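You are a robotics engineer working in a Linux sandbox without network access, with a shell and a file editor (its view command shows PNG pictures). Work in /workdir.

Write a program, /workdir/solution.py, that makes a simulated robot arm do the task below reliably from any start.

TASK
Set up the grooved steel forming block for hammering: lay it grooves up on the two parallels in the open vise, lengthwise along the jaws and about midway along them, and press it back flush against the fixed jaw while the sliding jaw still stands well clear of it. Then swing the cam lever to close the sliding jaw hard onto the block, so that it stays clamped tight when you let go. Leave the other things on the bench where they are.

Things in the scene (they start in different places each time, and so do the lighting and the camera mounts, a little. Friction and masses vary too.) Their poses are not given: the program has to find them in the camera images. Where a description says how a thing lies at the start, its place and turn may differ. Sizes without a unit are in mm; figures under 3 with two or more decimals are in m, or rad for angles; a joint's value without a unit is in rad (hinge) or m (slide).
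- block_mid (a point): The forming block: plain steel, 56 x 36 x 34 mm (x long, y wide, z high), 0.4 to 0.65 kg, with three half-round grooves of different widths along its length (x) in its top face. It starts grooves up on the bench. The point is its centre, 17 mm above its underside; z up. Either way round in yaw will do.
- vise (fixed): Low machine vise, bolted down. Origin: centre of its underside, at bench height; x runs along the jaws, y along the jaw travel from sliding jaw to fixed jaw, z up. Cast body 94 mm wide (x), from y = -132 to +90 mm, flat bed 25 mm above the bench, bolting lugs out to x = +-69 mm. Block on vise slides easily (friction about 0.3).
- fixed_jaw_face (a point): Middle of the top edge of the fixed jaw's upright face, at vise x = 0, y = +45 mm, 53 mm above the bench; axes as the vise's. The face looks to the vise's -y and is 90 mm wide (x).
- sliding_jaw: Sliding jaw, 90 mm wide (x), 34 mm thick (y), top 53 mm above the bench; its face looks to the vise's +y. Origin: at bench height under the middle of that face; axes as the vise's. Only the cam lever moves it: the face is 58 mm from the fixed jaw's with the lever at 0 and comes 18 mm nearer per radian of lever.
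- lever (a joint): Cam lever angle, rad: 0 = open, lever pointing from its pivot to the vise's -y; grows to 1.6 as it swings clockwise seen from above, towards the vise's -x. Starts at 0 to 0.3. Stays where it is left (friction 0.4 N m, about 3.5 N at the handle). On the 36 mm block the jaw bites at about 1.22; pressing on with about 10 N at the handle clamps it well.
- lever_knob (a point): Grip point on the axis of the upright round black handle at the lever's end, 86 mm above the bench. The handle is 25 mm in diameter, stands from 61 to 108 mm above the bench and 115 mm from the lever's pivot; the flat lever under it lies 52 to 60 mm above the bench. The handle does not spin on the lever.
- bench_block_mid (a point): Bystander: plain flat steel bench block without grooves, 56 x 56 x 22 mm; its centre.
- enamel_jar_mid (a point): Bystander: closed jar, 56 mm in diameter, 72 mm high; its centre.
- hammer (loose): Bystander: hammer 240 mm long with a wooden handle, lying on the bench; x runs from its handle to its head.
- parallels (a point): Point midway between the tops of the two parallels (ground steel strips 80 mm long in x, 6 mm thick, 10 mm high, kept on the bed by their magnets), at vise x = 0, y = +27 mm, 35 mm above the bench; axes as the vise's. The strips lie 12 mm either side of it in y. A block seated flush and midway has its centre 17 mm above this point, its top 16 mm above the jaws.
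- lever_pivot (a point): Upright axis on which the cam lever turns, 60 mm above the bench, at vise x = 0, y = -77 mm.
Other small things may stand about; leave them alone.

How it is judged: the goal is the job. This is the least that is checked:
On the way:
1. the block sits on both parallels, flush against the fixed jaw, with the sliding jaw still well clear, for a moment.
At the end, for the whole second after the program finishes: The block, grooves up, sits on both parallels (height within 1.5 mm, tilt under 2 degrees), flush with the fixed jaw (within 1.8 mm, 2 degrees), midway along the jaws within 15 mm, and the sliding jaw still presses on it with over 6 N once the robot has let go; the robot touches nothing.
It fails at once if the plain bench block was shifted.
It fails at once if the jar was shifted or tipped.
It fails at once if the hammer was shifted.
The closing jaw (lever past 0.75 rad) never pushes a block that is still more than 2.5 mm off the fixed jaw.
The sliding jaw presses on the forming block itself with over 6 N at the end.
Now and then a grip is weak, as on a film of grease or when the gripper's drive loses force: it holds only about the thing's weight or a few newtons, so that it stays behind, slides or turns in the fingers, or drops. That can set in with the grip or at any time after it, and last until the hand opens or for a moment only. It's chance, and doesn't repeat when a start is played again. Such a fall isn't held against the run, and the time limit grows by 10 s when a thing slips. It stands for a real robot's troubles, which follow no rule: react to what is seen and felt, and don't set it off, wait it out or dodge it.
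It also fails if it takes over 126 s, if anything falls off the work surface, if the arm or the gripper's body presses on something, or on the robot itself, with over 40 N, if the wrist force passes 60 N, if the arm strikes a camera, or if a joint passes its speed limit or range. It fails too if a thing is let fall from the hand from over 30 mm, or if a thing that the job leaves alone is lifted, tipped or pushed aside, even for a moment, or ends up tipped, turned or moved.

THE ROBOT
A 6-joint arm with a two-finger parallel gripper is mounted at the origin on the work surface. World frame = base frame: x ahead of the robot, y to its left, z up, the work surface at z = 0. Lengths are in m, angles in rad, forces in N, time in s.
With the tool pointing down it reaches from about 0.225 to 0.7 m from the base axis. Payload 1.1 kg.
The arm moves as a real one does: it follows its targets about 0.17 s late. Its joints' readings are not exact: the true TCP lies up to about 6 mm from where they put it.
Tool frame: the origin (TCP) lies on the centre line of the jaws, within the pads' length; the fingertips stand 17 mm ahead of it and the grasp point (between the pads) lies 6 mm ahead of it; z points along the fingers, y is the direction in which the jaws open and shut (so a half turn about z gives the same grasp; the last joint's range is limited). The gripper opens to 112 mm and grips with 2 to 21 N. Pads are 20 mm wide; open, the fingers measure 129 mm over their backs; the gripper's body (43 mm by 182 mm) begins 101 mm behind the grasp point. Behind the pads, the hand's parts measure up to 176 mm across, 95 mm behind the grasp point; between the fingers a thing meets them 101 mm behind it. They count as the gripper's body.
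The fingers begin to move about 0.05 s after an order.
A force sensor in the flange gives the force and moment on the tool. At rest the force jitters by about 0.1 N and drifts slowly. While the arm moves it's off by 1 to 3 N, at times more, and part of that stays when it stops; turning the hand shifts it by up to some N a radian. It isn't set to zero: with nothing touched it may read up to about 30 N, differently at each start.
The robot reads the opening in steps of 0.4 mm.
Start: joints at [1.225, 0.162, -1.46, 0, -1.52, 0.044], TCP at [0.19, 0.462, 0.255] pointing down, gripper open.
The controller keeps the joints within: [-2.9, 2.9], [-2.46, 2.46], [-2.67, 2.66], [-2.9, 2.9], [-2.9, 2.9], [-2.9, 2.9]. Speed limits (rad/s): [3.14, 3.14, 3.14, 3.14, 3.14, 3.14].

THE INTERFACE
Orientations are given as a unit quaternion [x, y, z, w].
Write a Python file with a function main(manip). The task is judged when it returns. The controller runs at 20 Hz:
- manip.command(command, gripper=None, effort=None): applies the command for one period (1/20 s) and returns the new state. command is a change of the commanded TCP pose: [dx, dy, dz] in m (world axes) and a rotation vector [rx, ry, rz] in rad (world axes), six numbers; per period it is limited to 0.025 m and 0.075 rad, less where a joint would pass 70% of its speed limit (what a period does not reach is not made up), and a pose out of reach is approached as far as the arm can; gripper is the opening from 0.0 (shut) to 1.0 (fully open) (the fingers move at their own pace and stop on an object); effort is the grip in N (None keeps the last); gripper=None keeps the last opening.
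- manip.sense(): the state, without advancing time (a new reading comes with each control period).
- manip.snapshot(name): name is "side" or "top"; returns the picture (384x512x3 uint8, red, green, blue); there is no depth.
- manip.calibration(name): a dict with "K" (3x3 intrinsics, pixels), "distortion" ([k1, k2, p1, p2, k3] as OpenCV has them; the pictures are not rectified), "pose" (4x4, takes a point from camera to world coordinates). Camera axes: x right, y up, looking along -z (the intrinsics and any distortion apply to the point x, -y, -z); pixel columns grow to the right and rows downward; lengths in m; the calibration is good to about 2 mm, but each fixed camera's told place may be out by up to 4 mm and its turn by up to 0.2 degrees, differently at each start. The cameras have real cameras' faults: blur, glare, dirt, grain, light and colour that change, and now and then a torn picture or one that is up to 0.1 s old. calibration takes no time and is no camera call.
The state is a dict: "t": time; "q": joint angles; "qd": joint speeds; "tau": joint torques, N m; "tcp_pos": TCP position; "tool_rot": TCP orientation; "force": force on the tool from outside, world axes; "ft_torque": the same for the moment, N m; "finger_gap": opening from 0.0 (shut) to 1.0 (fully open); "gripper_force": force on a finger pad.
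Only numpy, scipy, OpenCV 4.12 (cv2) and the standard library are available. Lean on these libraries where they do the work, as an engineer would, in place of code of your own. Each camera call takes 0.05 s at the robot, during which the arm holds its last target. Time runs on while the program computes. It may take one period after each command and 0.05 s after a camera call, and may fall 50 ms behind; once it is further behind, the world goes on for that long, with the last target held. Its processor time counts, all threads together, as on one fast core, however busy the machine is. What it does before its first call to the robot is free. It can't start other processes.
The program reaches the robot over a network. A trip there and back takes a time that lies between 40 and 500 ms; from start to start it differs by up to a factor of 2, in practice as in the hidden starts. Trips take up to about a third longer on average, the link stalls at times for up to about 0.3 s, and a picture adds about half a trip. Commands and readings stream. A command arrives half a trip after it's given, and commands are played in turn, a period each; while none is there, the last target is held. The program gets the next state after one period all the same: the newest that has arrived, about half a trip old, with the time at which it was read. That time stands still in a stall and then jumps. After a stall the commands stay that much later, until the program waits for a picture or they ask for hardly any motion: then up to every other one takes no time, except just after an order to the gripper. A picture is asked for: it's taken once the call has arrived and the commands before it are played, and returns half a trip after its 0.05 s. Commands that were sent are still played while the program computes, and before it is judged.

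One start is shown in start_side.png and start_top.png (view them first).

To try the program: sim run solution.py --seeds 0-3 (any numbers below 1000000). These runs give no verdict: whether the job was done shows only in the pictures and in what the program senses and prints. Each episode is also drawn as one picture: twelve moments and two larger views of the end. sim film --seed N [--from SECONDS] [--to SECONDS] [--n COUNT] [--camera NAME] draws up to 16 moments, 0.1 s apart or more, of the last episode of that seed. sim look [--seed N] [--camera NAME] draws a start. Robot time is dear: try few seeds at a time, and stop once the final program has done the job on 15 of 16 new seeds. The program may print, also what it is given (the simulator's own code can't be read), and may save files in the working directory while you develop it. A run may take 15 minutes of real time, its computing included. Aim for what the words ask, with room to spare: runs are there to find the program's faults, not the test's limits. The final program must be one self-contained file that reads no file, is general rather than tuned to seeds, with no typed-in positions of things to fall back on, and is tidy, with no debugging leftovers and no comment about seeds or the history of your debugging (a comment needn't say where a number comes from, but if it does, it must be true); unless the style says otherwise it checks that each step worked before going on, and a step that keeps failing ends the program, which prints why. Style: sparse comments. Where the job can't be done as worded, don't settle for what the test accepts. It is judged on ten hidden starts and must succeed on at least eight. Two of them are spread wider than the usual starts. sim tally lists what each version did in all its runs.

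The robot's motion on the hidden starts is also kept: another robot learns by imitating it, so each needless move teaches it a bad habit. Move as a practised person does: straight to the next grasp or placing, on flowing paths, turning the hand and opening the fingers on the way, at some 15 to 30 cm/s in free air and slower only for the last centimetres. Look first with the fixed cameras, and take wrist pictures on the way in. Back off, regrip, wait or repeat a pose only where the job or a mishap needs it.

View /workdir/start_side.png

View /workdir/start_top.png

```bash
cd /workdir; ls -la; sim --help; sim run --help; sim look --help; sim film --help; nproc; python3 -c "import cv2,scipy,numpy;print(cv2.__version__,scipy.__version__,numpy.__version__)"; python3 -c "import matplotlib"
```

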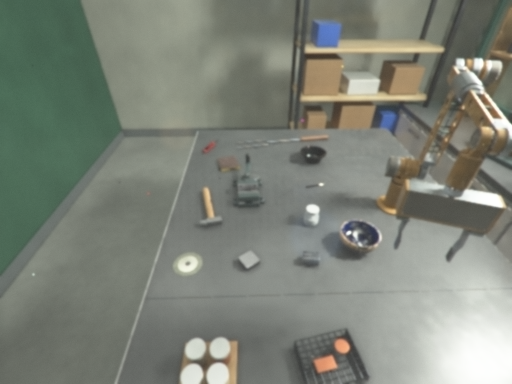

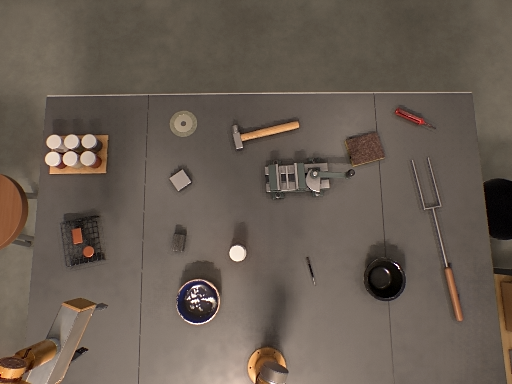

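```text
total 460
drwxr-xr-x  3 agent agent   4096 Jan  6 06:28 .
drwxr-xr-x 23 root  root    4096 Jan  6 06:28 ..
drwxr-xr-x  2 agent agent   4096 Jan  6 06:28 pics
-rw-r--r--  1 agent agent 220253 Jan  1  1970 start_side.png
-rw-r--r--  1 agent agent 237265 Jan  1  1970 start_top.png
usage: sim [-h] {run,look,film,tally} ...

positional arguments:
  {run,look,film,tally}

options:
  -h, --help            show this help message and exit
usage: sim run [-h] [--seeds SEEDS] [--film] program

positional arguments:
  program

options:
  -h, --help     show this help message and exit
  --seeds SEEDS
  --film
usage: sim look [-h] [--seed SEED] [--camera CAMERA]

options:
  -h, --help       show this help message and exit
  --seed SEED
  --camera CAMERA
usage: sim film [-h] [--seed SEED] [--from START] [--to STOP] [--n N]
                [--camera CAMERA]

options:
  -h, --help       show this help message and exit
  --seed SEED
  --from START
  --to STOP
  --n N
  --camera CAMERA
4
4.12.0 1.16.1 2.3.5
Traceback (most recent call last):
  File "<string>", line 1, in <module>
    import matplotlib
ModuleNotFoundError: No module named 'matplotlib'
```

```bash
cd /workdir; sim tally; for s in 1 2 3; do sim look --seed $s; done; ls pics; python3 -c "
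import cv2
a=cv2.imread('start_top.png');b=cv2.imread('start_side.png');print(a.shape)
A=cv2.resize(a[140:270,160:370],None,fx=6,fy=6,interpolation=cv2.INTER_CUBIC)
B=cv2.resize(b[145:275,160:370],None,fx=6,fy=6,interpolation=cv2.INTER_CUBIC)
cv2.imwrite('z.png',cv2.vconcat([A,B]))"
```

View /workdir/z.png

```text
no runs yet
picture: /workdir/pics/look_1.png
picture: /workdir/pics/look_2.png
picture: /workdir/pics/look_3.png
look_1.png
look_2.png
look_3.png
(384, 512, 3)
```

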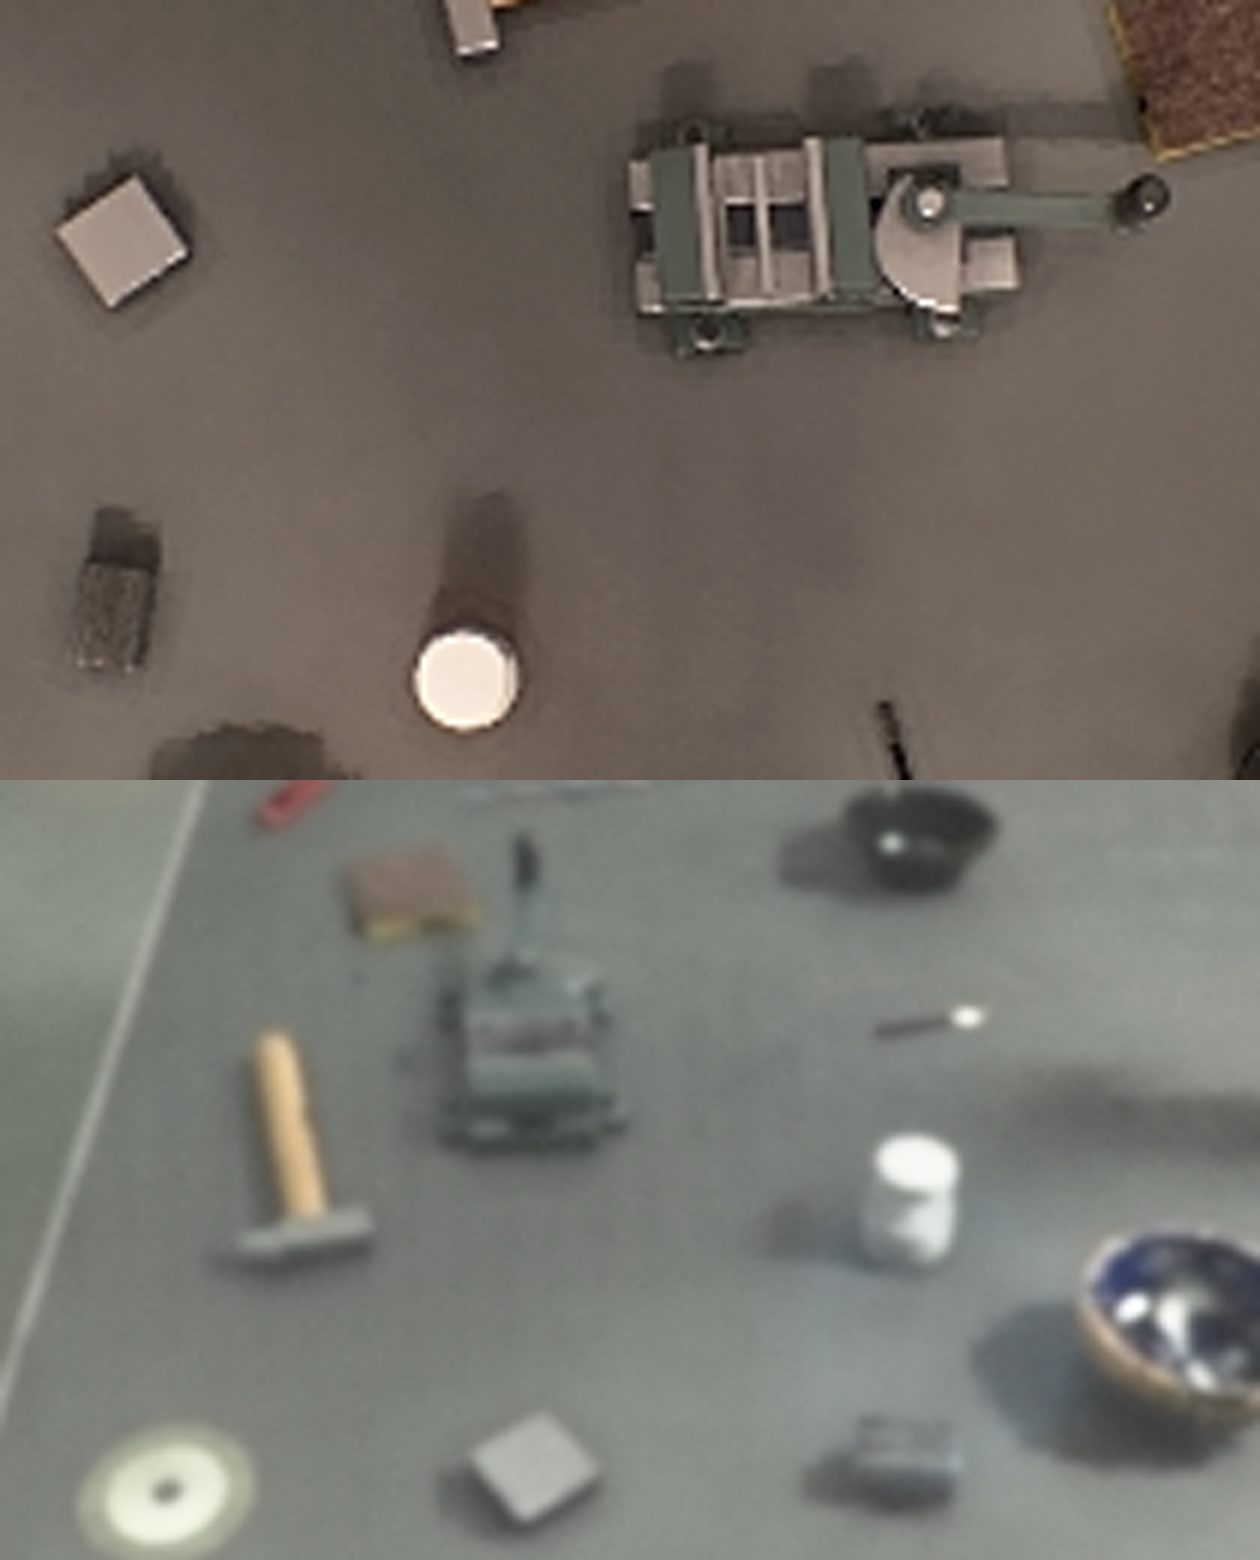

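View /workdir/pics/look_1.png

View /workdir/pics/look_2.png

View /workdir/pics/look_3.png

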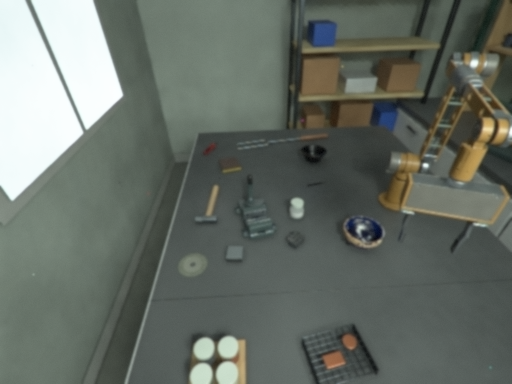

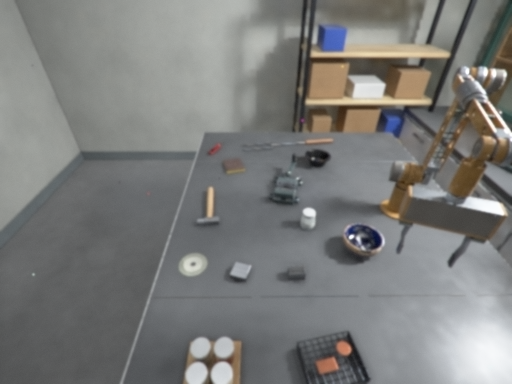

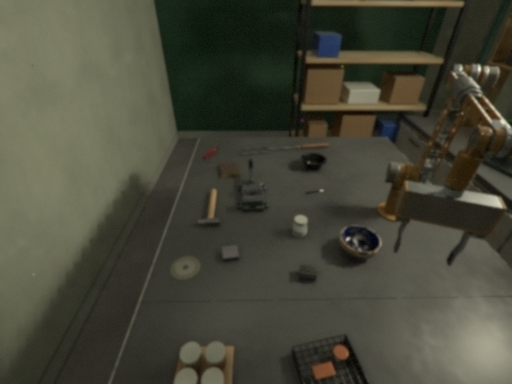

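```bash
cd /workdir; mkdir -p data; cat > cap.py <<'E'
import numpy as np, pickle, os, time
def main(manip):
    d={'cal':{n:manip.calibration(n) for n in('top','side')},'s':manip.sense()}
    d['top']=[];d['side']=[];ts=[]
    for i in range(3):
        d['top'].append(manip.snapshot('top')); ts.append(manip.sense()['t'])
    for i in range(2):
        d['side'].append(manip.snapshot('side')); ts.append(manip.sense()['t'])
    print(ts)
    n=len(os.listdir('data'))
    name='data/c_%d.pkl'%int(abs(d['cal']['top']['pose'][0][3])*1e8)
    pickle.dump(d,open(name,'wb'))
    print(name, d['cal'], d['s'])
E
time sim run cap.py --seeds 0-1; ls data pics
```

```text
seed 0: ran (4.18 s)
  peaks (forces smoothed over 0.04 s; joint_speed as a share of its limit): {'wrist_N': 0.01, 'joint_speed': 0.0}
  printed:
    [0.3833, 1.0083, 1.5167, 2.0833, 2.675]
    data/c_39326608.pkl {'top': {'K': array([[345.12      ,   0.        , 263.21733333],
           [  0.        , 344.74666667, 191.98      ],
           [  0.        ,   0.        ,   1.        ]]), 'distortion': array([-5.457e-02,  6.415e-02,  2.800e-04, -1.000e-05, -2.073e-02]), 'pose': array([[-5.88181949e-03,  9.84905857e-01, -1.72990919e-01,
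             3.93266082e-01],
           [-9.99980866e-01, -5.46163215e-03,  2.90485455e-03,
             6.67408433e-04],
           [ 1.91619550e-03,  1.73004695e-01,  9.84919136e-01,
             1.20270097e+00],
           [ 0.00000000e+00,  0.00000000e+00,  0.00000000e+00,
             1.00000000e+00]])}, 'side': {'K': array([[278.592     ,   0.        , 259.23333333],
           [  0.        , 278.592     , 194.87066667],
           [  0.        ,   0.        ,   1.        ]]), 'distortion': array([0., 0., 0., 0., 0.]), 'pose': array([[-0.99960288, -0.00195079,  0.02811197,  0.62551842],
           [ 0.02361926, -0.60210228,  0.79806953,  0.91131351],
           [ 0.01536941,  0.79841658,  0.60190925,  0.76645185],
           [ 0.        ,  0.        ,  0.        ,  1.        ]])}} {'t': 0.0, 'q': array([ 1.22466974,  0.1615007 , -1.46651675,  0.00288941, -1.51886102,
            0.04383329]), 'qd': array([ 4.01082329e-04, -6.73799387e-04, -1.19243730e-03, -3.06954440e-04,
            5.17906464e-05, -2.30335592e-04]), 'tau': array([  0.05208819, -11.77859736,   7.73065874,  -0.49687812,
            -0.01909831,   0.02549425]), 'tcp_pos': array([0.18870076, 0.46112653, 0.25246601]), 'tool_rot': array([ 8.30748029e-01,  5.56640500e-01, -2.98371994e-03,  4.04118990e-04]), 'force': array([ 2.66767287,  4.31809855, -7.18119733]), 'ft_torque': array([ 0.10361343, -0.14881213, -0.04957216]), 'gripper_force': 0.0, 'finger_gap': 1.0010752688172042}
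seed 1: ran (3.99 s)
  peaks (forces smoothed over 0.04 s; joint_speed as a share of its limit): {'wrist_N': 0.01, 'joint_speed': 0.0}
  printed:
    [0.3917, 0.8583, 1.3583, 1.9167, 2.525]
    data/c_37823361.pkl {'top': {'K': array([[345.12      ,   0.        , 263.21733333],
           [  0.        , 344.74666667, 191.98      ],
           [  0.        ,   0.        ,   1.        ]]), 'distortion': array([-5.457e-02,  6.415e-02,  2.800e-04, -1.000e-05, -2.073e-02]), 'pose': array([[-1.99318988e-02,  9.83249826e-01, -1.81169805e-01,
             3.78233612e-01],
           [-9.99796556e-01, -2.01623837e-02,  5.69540604e-04,
             1.04849880e-02],
           [-3.09281442e-03,  1.81144299e-01,  9.83451665e-01,
             1.22534836e+00],
           [ 0.00000000e+00,  0.00000000e+00,  0.00000000e+00,
             1.00000000e+00]])}, 'side': {'K': array([[278.592     ,   0.        , 259.23333333],
           [  0.        , 278.592     , 194.87066667],
           [  0.        ,   0.        ,   1.        ]]), 'distortion': array([0., 0., 0., 0., 0.]), 'pose': array([[-0.99842922, -0.04674331,  0.03088956,  0.62502932],
           [ 0.05295806, -0.60735775,  0.79266134,  0.92585032],
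           [-0.0182906 ,  0.7930521 ,  0.60887916,  0.78062984],
           [ 0.        ,  0.        ,  0.        ,  1.        ]])}} {'t': 0.0, 'q': array([ 1.22467462,  0.16150518, -1.46652357,  0.00288455, -1.51885964,
            0.04384621]), 'qd': array([-1.74357570e-04, -2.68154391e-04, -1.06970589e-03,  4.73939891e-06,
            1.65306026e-03,  4.95737412e-04]), 'tau': array([  0.06591274, -11.86219435,   7.76221117,  -0.48741067,
             0.05134853,   0.05936062]), 'tcp_pos': array([0.18869935, 0.46112552, 0.25246098]), 'tool_rot': array([ 8.30750189e-01,  5.56637259e-01, -2.98626931e-03,  4.09038943e-04]), 'force': array([ 0.41948331, -4.69349558, -1.86733489]), 'ft_torque': array([-0.03531817,  0.02608462, -0.04910672]), 'gripper_force': 0.0, 'finger_gap': 1.0010752688172042}
2 run
data:
c_37823361.pkl
c_39326608.pkl

pics:
look_1.png
look_2.png
look_3.png

real	0m6.958s
user	0m0.021s
sys	0m0.008s
```

```bash
cd /workdir; mv data/c_39326608.pkl data/s0.pkl; mv data/c_37823361.pkl data/s1.pkl; mkdir -p looks; time for s in $(seq 0 47); do sim look --seed $s --camera top >/dev/null; cp pics/look_$s*.png looks/top_$s.png; rm pics/look_$s*.png; done; python3 -c "
import cv2,numpy as np
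ims=[cv2.imread(f'looks/top_{s}.png') for s in range(48)];print(ims[0].shape)
for k in range(2):
  t=[cv2.resize(i[100:320,130:410],None,fx=1.7,fy=1.7,interpolation=cv2.INTER_CUBIC) for i in ims[k*16:k*16+16]]
  cv2.imwrite(f'z{k}.png',cv2.vconcat([cv2.hconcat(t[r*4:r*4+4]) for r in range(4)]))"
```

View /workdir/z0.png

View /workdir/z1.png

```text
cp: cannot stat 'pics/look_0*.png': No such file or directory
rm: cannot remove 'pics/look_0*.png': No such file or directory

real	1m36.950s
user	0m1.168s
sys	0m0.303s
[ WARN:0@0.007] global loadsave.cpp:275 findDecoder imread_('looks/top_0.png'): can't open/read file: check file path/integrity
Traceback (most recent call last):
  File "<string>", line 3, in <module>
    ims=[cv2.imread(f'looks/top_{s}.png') for s in range(48)];print(ims[0].shape)
                                                                    ^^^^^^^^^^^^
AttributeError: 'NoneType' object has no attribute 'shape'
```

```text
The path /workdir/z0.png does not exist. Please provide a valid path.
```

```text
The path /workdir/z1.png does not exist. Please provide a valid path.
```

```bash
cd /workdir; sim look --seed 0 --camera top; ls pics looks | head -20; cp start_top.png looks/top_0.png;  python3 -c "
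import cv2,numpy as np
ims=[cv2.imread(f'looks/top_{s}.png') for s in range(48)];print(ims[1].shape)
for k in range(3):
  t=[cv2.resize(i[100:320,130:410],None,fx=1.7,fy=1.7,interpolation=cv2.INTER_CUBIC) for i in ims[k*16:k*16+16]]
  cv2.imwrite(f'z{k}.png',cv2.vconcat([cv2.hconcat(t[r*4:r*4+4]) for r in range(4)]))"
```

View /workdir/z0.png

View /workdir/z1.png

```text
picture: /workdir/pics/look_52.png
looks:
top_1.png
top_10.png
top_11.png
top_12.png
top_13.png
top_14.png
top_15.png
top_16.png
top_17.png
top_18.png
top_19.png
top_2.png
top_20.png
top_21.png
top_22.png
top_23.png
top_24.png
top_25.png
top_26.png
(384, 512, 3)
```

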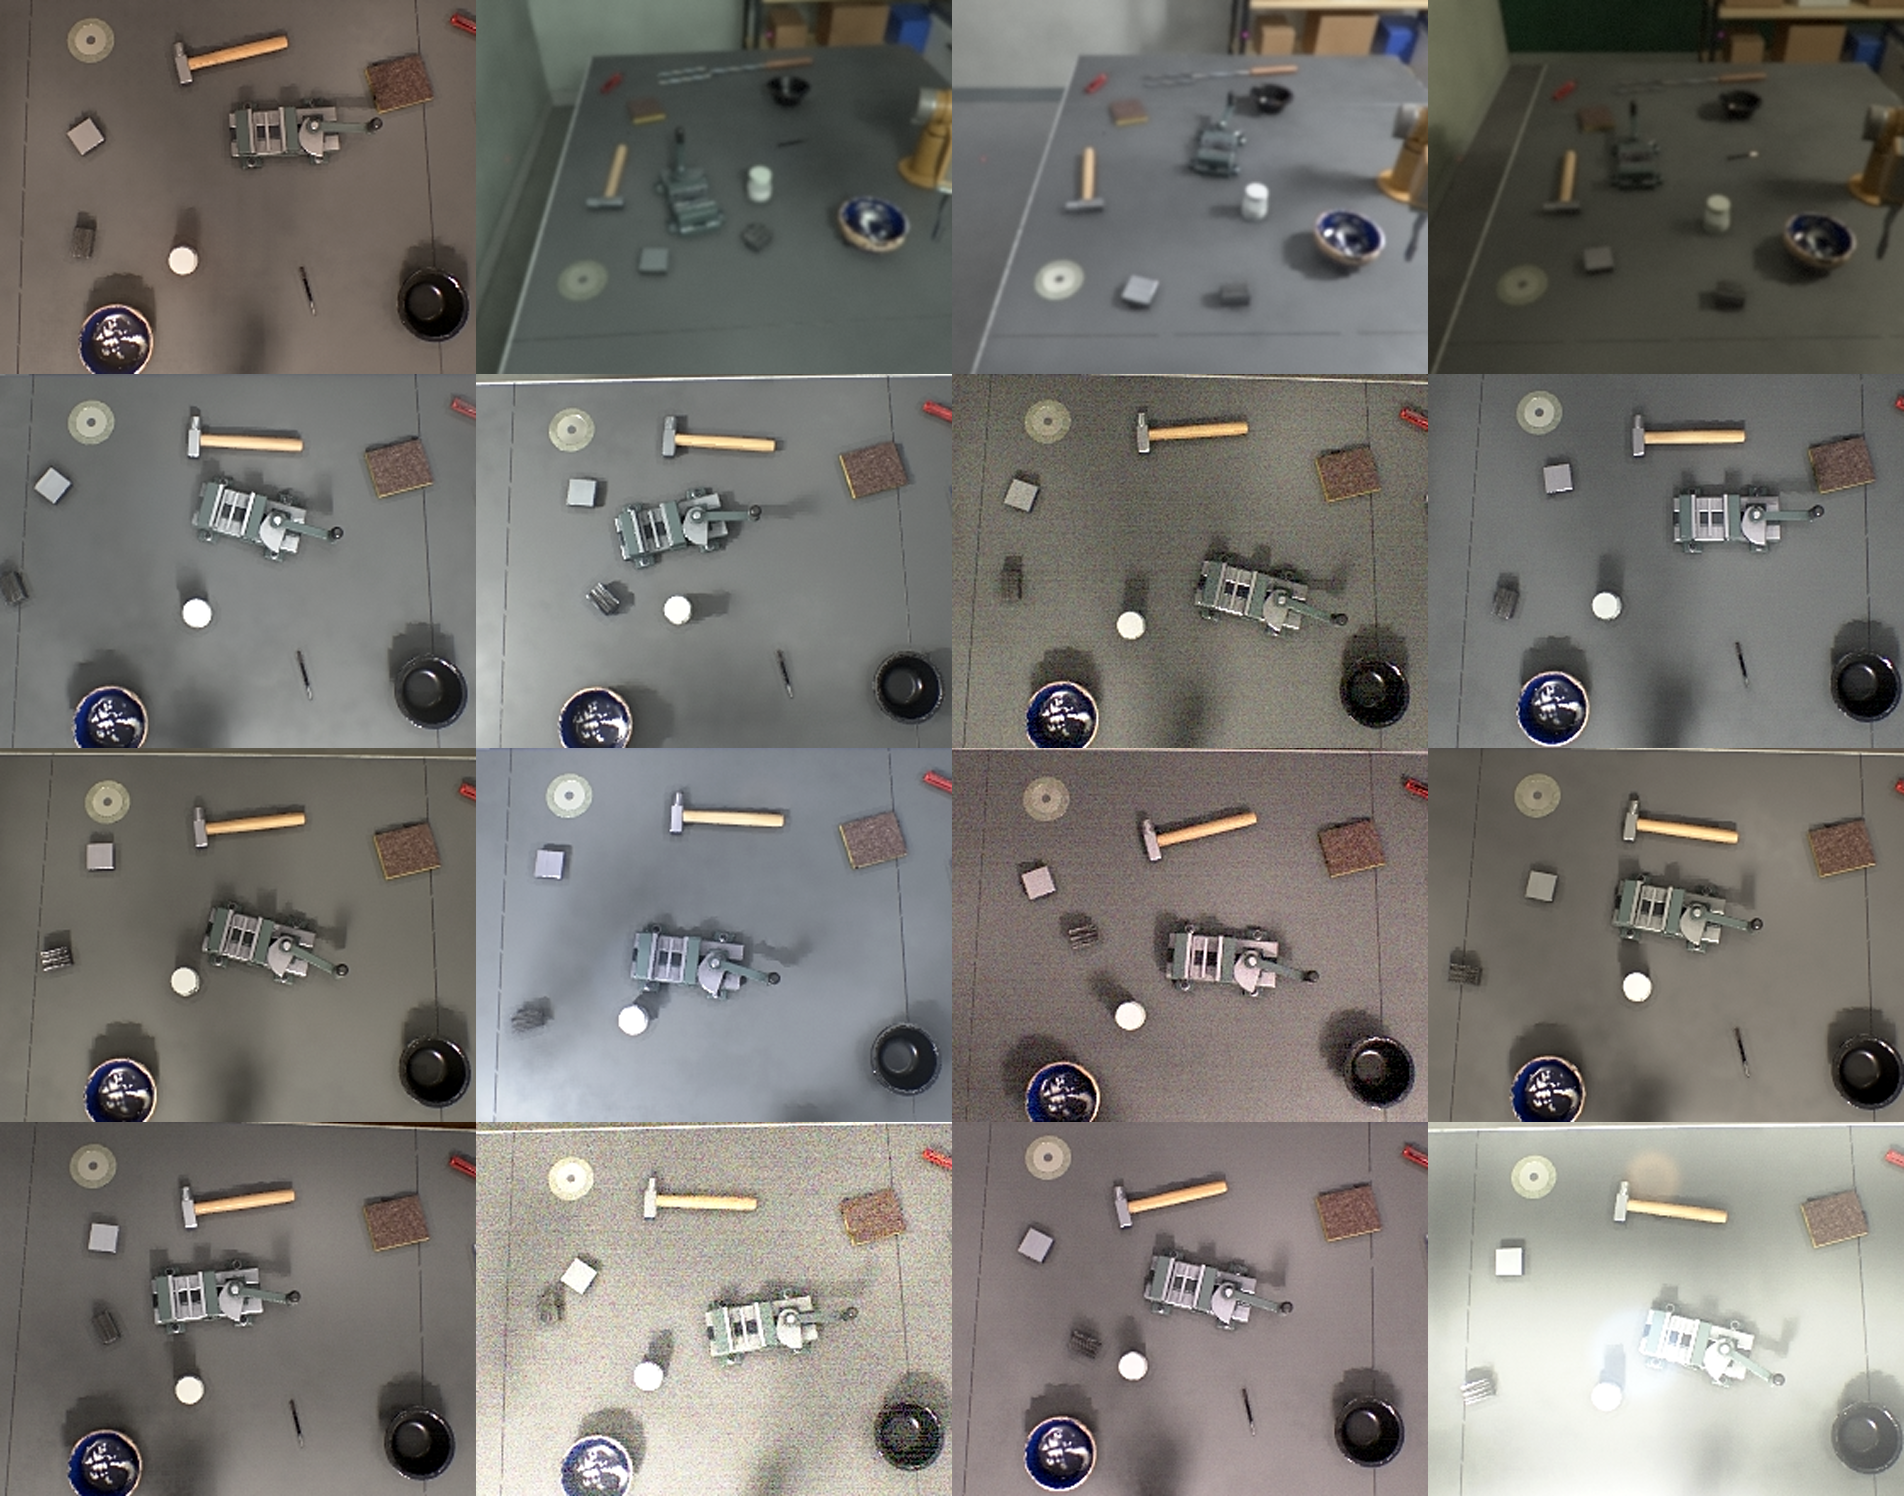

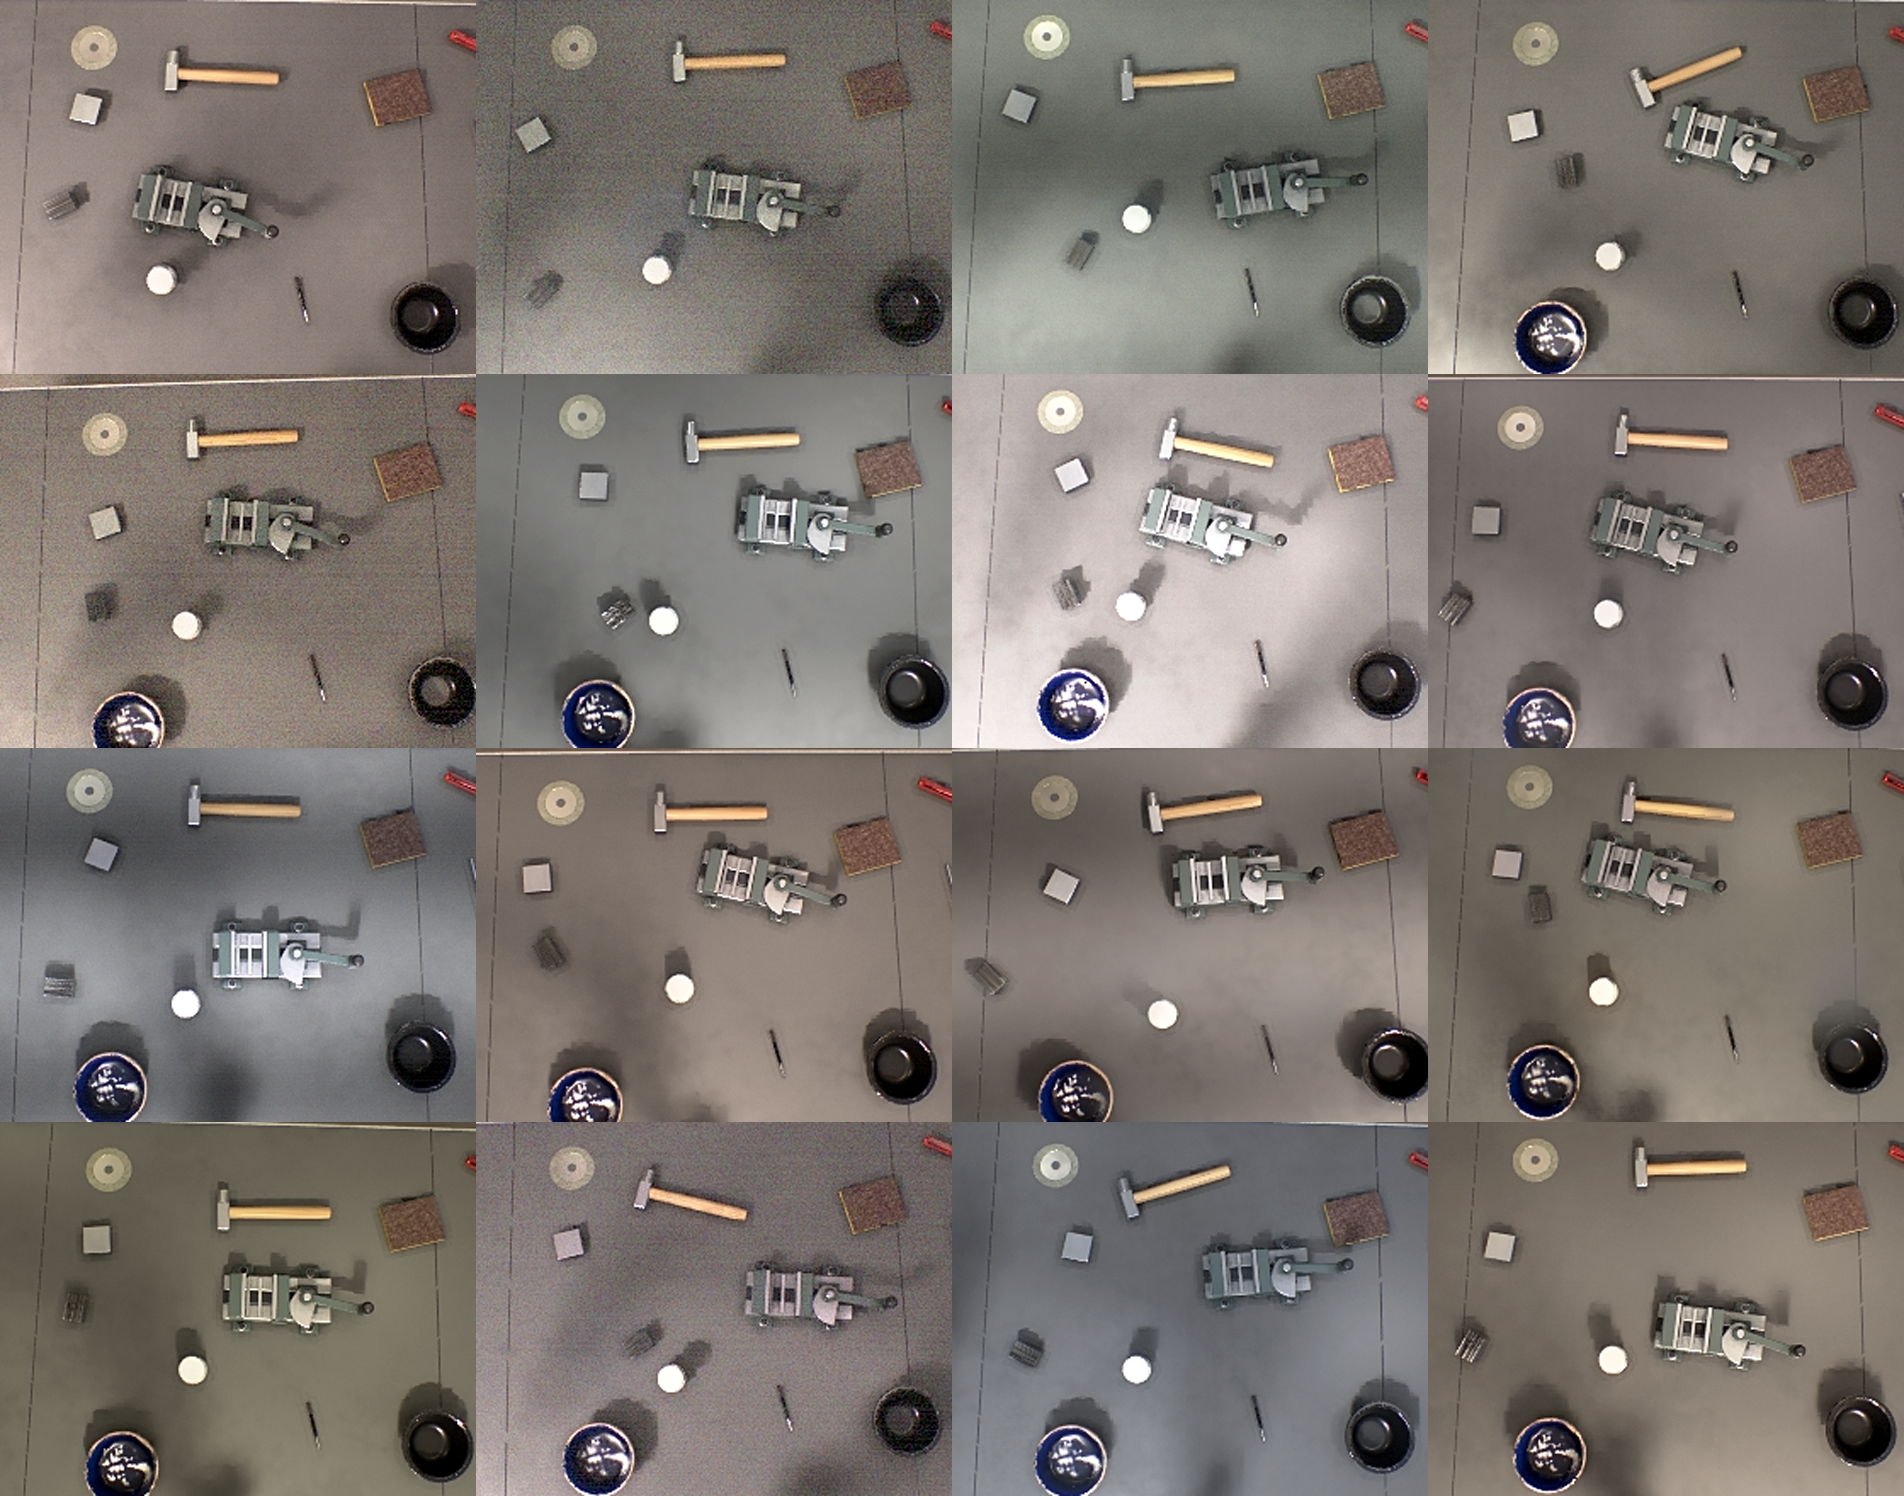

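```bash
cd /workdir; cat > cap.py <<'E'
import numpy as np, pickle, os, time
def main(manip):
    d={'cal':{n:manip.calibration(n) for n in('top','side')},'s':manip.sense()}
    d['top']=[manip.snapshot('top') for i in range(2)];d['side']=[manip.snapshot('side')]
    name='data/c_%d.pkl'%int(abs(d['cal']['top']['pose'][0][3])*1e8)
    pickle.dump(d,open(name,'wb'))
    print(name)
E
cat > ren.py <<'E'
import sys,re,os
seed=None
for l in sys.stdin:
    print(l,end='')
    m=re.match(r'seed (\d+)',l)
    if m: seed=m.group(1)
    m=re.search(r'data/c_\d+\.pkl',l)
    if m and os.path.exists(m.group(0)): os.rename(m.group(0),f'data/s{seed}.pkl')
E
sim run cap.py --seeds 2-23 | python3 ren.py | grep seed | tr '\n' ' '; ls data pics
cat > v.py <<'E'
import pickle,cv2,numpy as np
def load(s): return pickle.load(open(f'data/s{s}.pkl','rb'))
def proj(cal,P):
    T=np.linalg.inv(cal['pose']);p=(P.reshape(-1,3)@T[:3,:3].T+T[:3,3])*[1,-1,-1]
    return cv2.projectPoints(p,np.zeros(3),np.zeros(3),cal['K'],cal['distortion'])[0].reshape(P.shape[:-1]+(2,))
def ortho(img,cal,x0,x1,y0,y1,z,r):
    X,Y=np.meshgrid(np.arange(x1,x0,-r),np.arange(y1,y0,-r),indexing='ij')
    uv=proj(cal,np.stack([X,Y,0*X+z],-1)).astype(np.float32)
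    return cv2.remap(img,uv[...,0],uv[...,1],cv2.INTER_CUBIC)
def grid(t,n):
    while len(t)%n: t.append(t[0]*0)
    return cv2.vconcat([cv2.hconcat(t[i:i+n]) for i in range(0,len(t),n)])
if __name__=='__main__':
    t=[]
    for s in range(24):
        d=load(s);o=ortho(d['top'][0],d['cal']['top'],.2,.8,-.35,.45,.034,.002)[...,::-1].copy()
        cv2.putText(o,str(s),(5,15),0,.5,(0,255,255));t.append(o)
    cv2.imwrite('z.png',grid(t,5))
E
python3 v.py
```

View /workdir/z.png

```text
seed 2: ran (3.58 s) seed 3: ran (3.06 s) seed 4: ran (3.19 s) seed 5: ran (3.95 s) seed 6: ran (3.7 s) seed 7: ran (3.78 s) seed 8: ran (4.27 s) seed 9: ran (3.56 s) seed 10: ran (3.68 s) seed 11: ran (3.14 s) seed 12: ran (3.23 s) seed 13: ran (3.43 s) seed 14: ran (3.58 s) seed 15: ran (3.47 s) seed 16: ran (4.1 s) seed 17: ran (3.44 s) seed 18: ran (3.43 s) seed 19: ran (3.93 s) seed 20: ran (3.56 s) seed 21: ran (2.92 s) seed 22: ran (2.92 s) seed 23: ran (3.38 s) data:
s0.pkl
s1.pkl
s10.pkl
s11.pkl
s12.pkl
s13.pkl
s14.pkl
s15.pkl
s16.pkl
s17.pkl
s18.pkl
s19.pkl
s2.pkl
s20.pkl
s21.pkl
s22.pkl
s23.pkl
s3.pkl
s4.pkl
s5.pkl
s6.pkl
s7.pkl
s8.pkl
s9.pkl

pics:
look_48.png
look_49.png
look_50.png
look_51.png
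look_52.png
```

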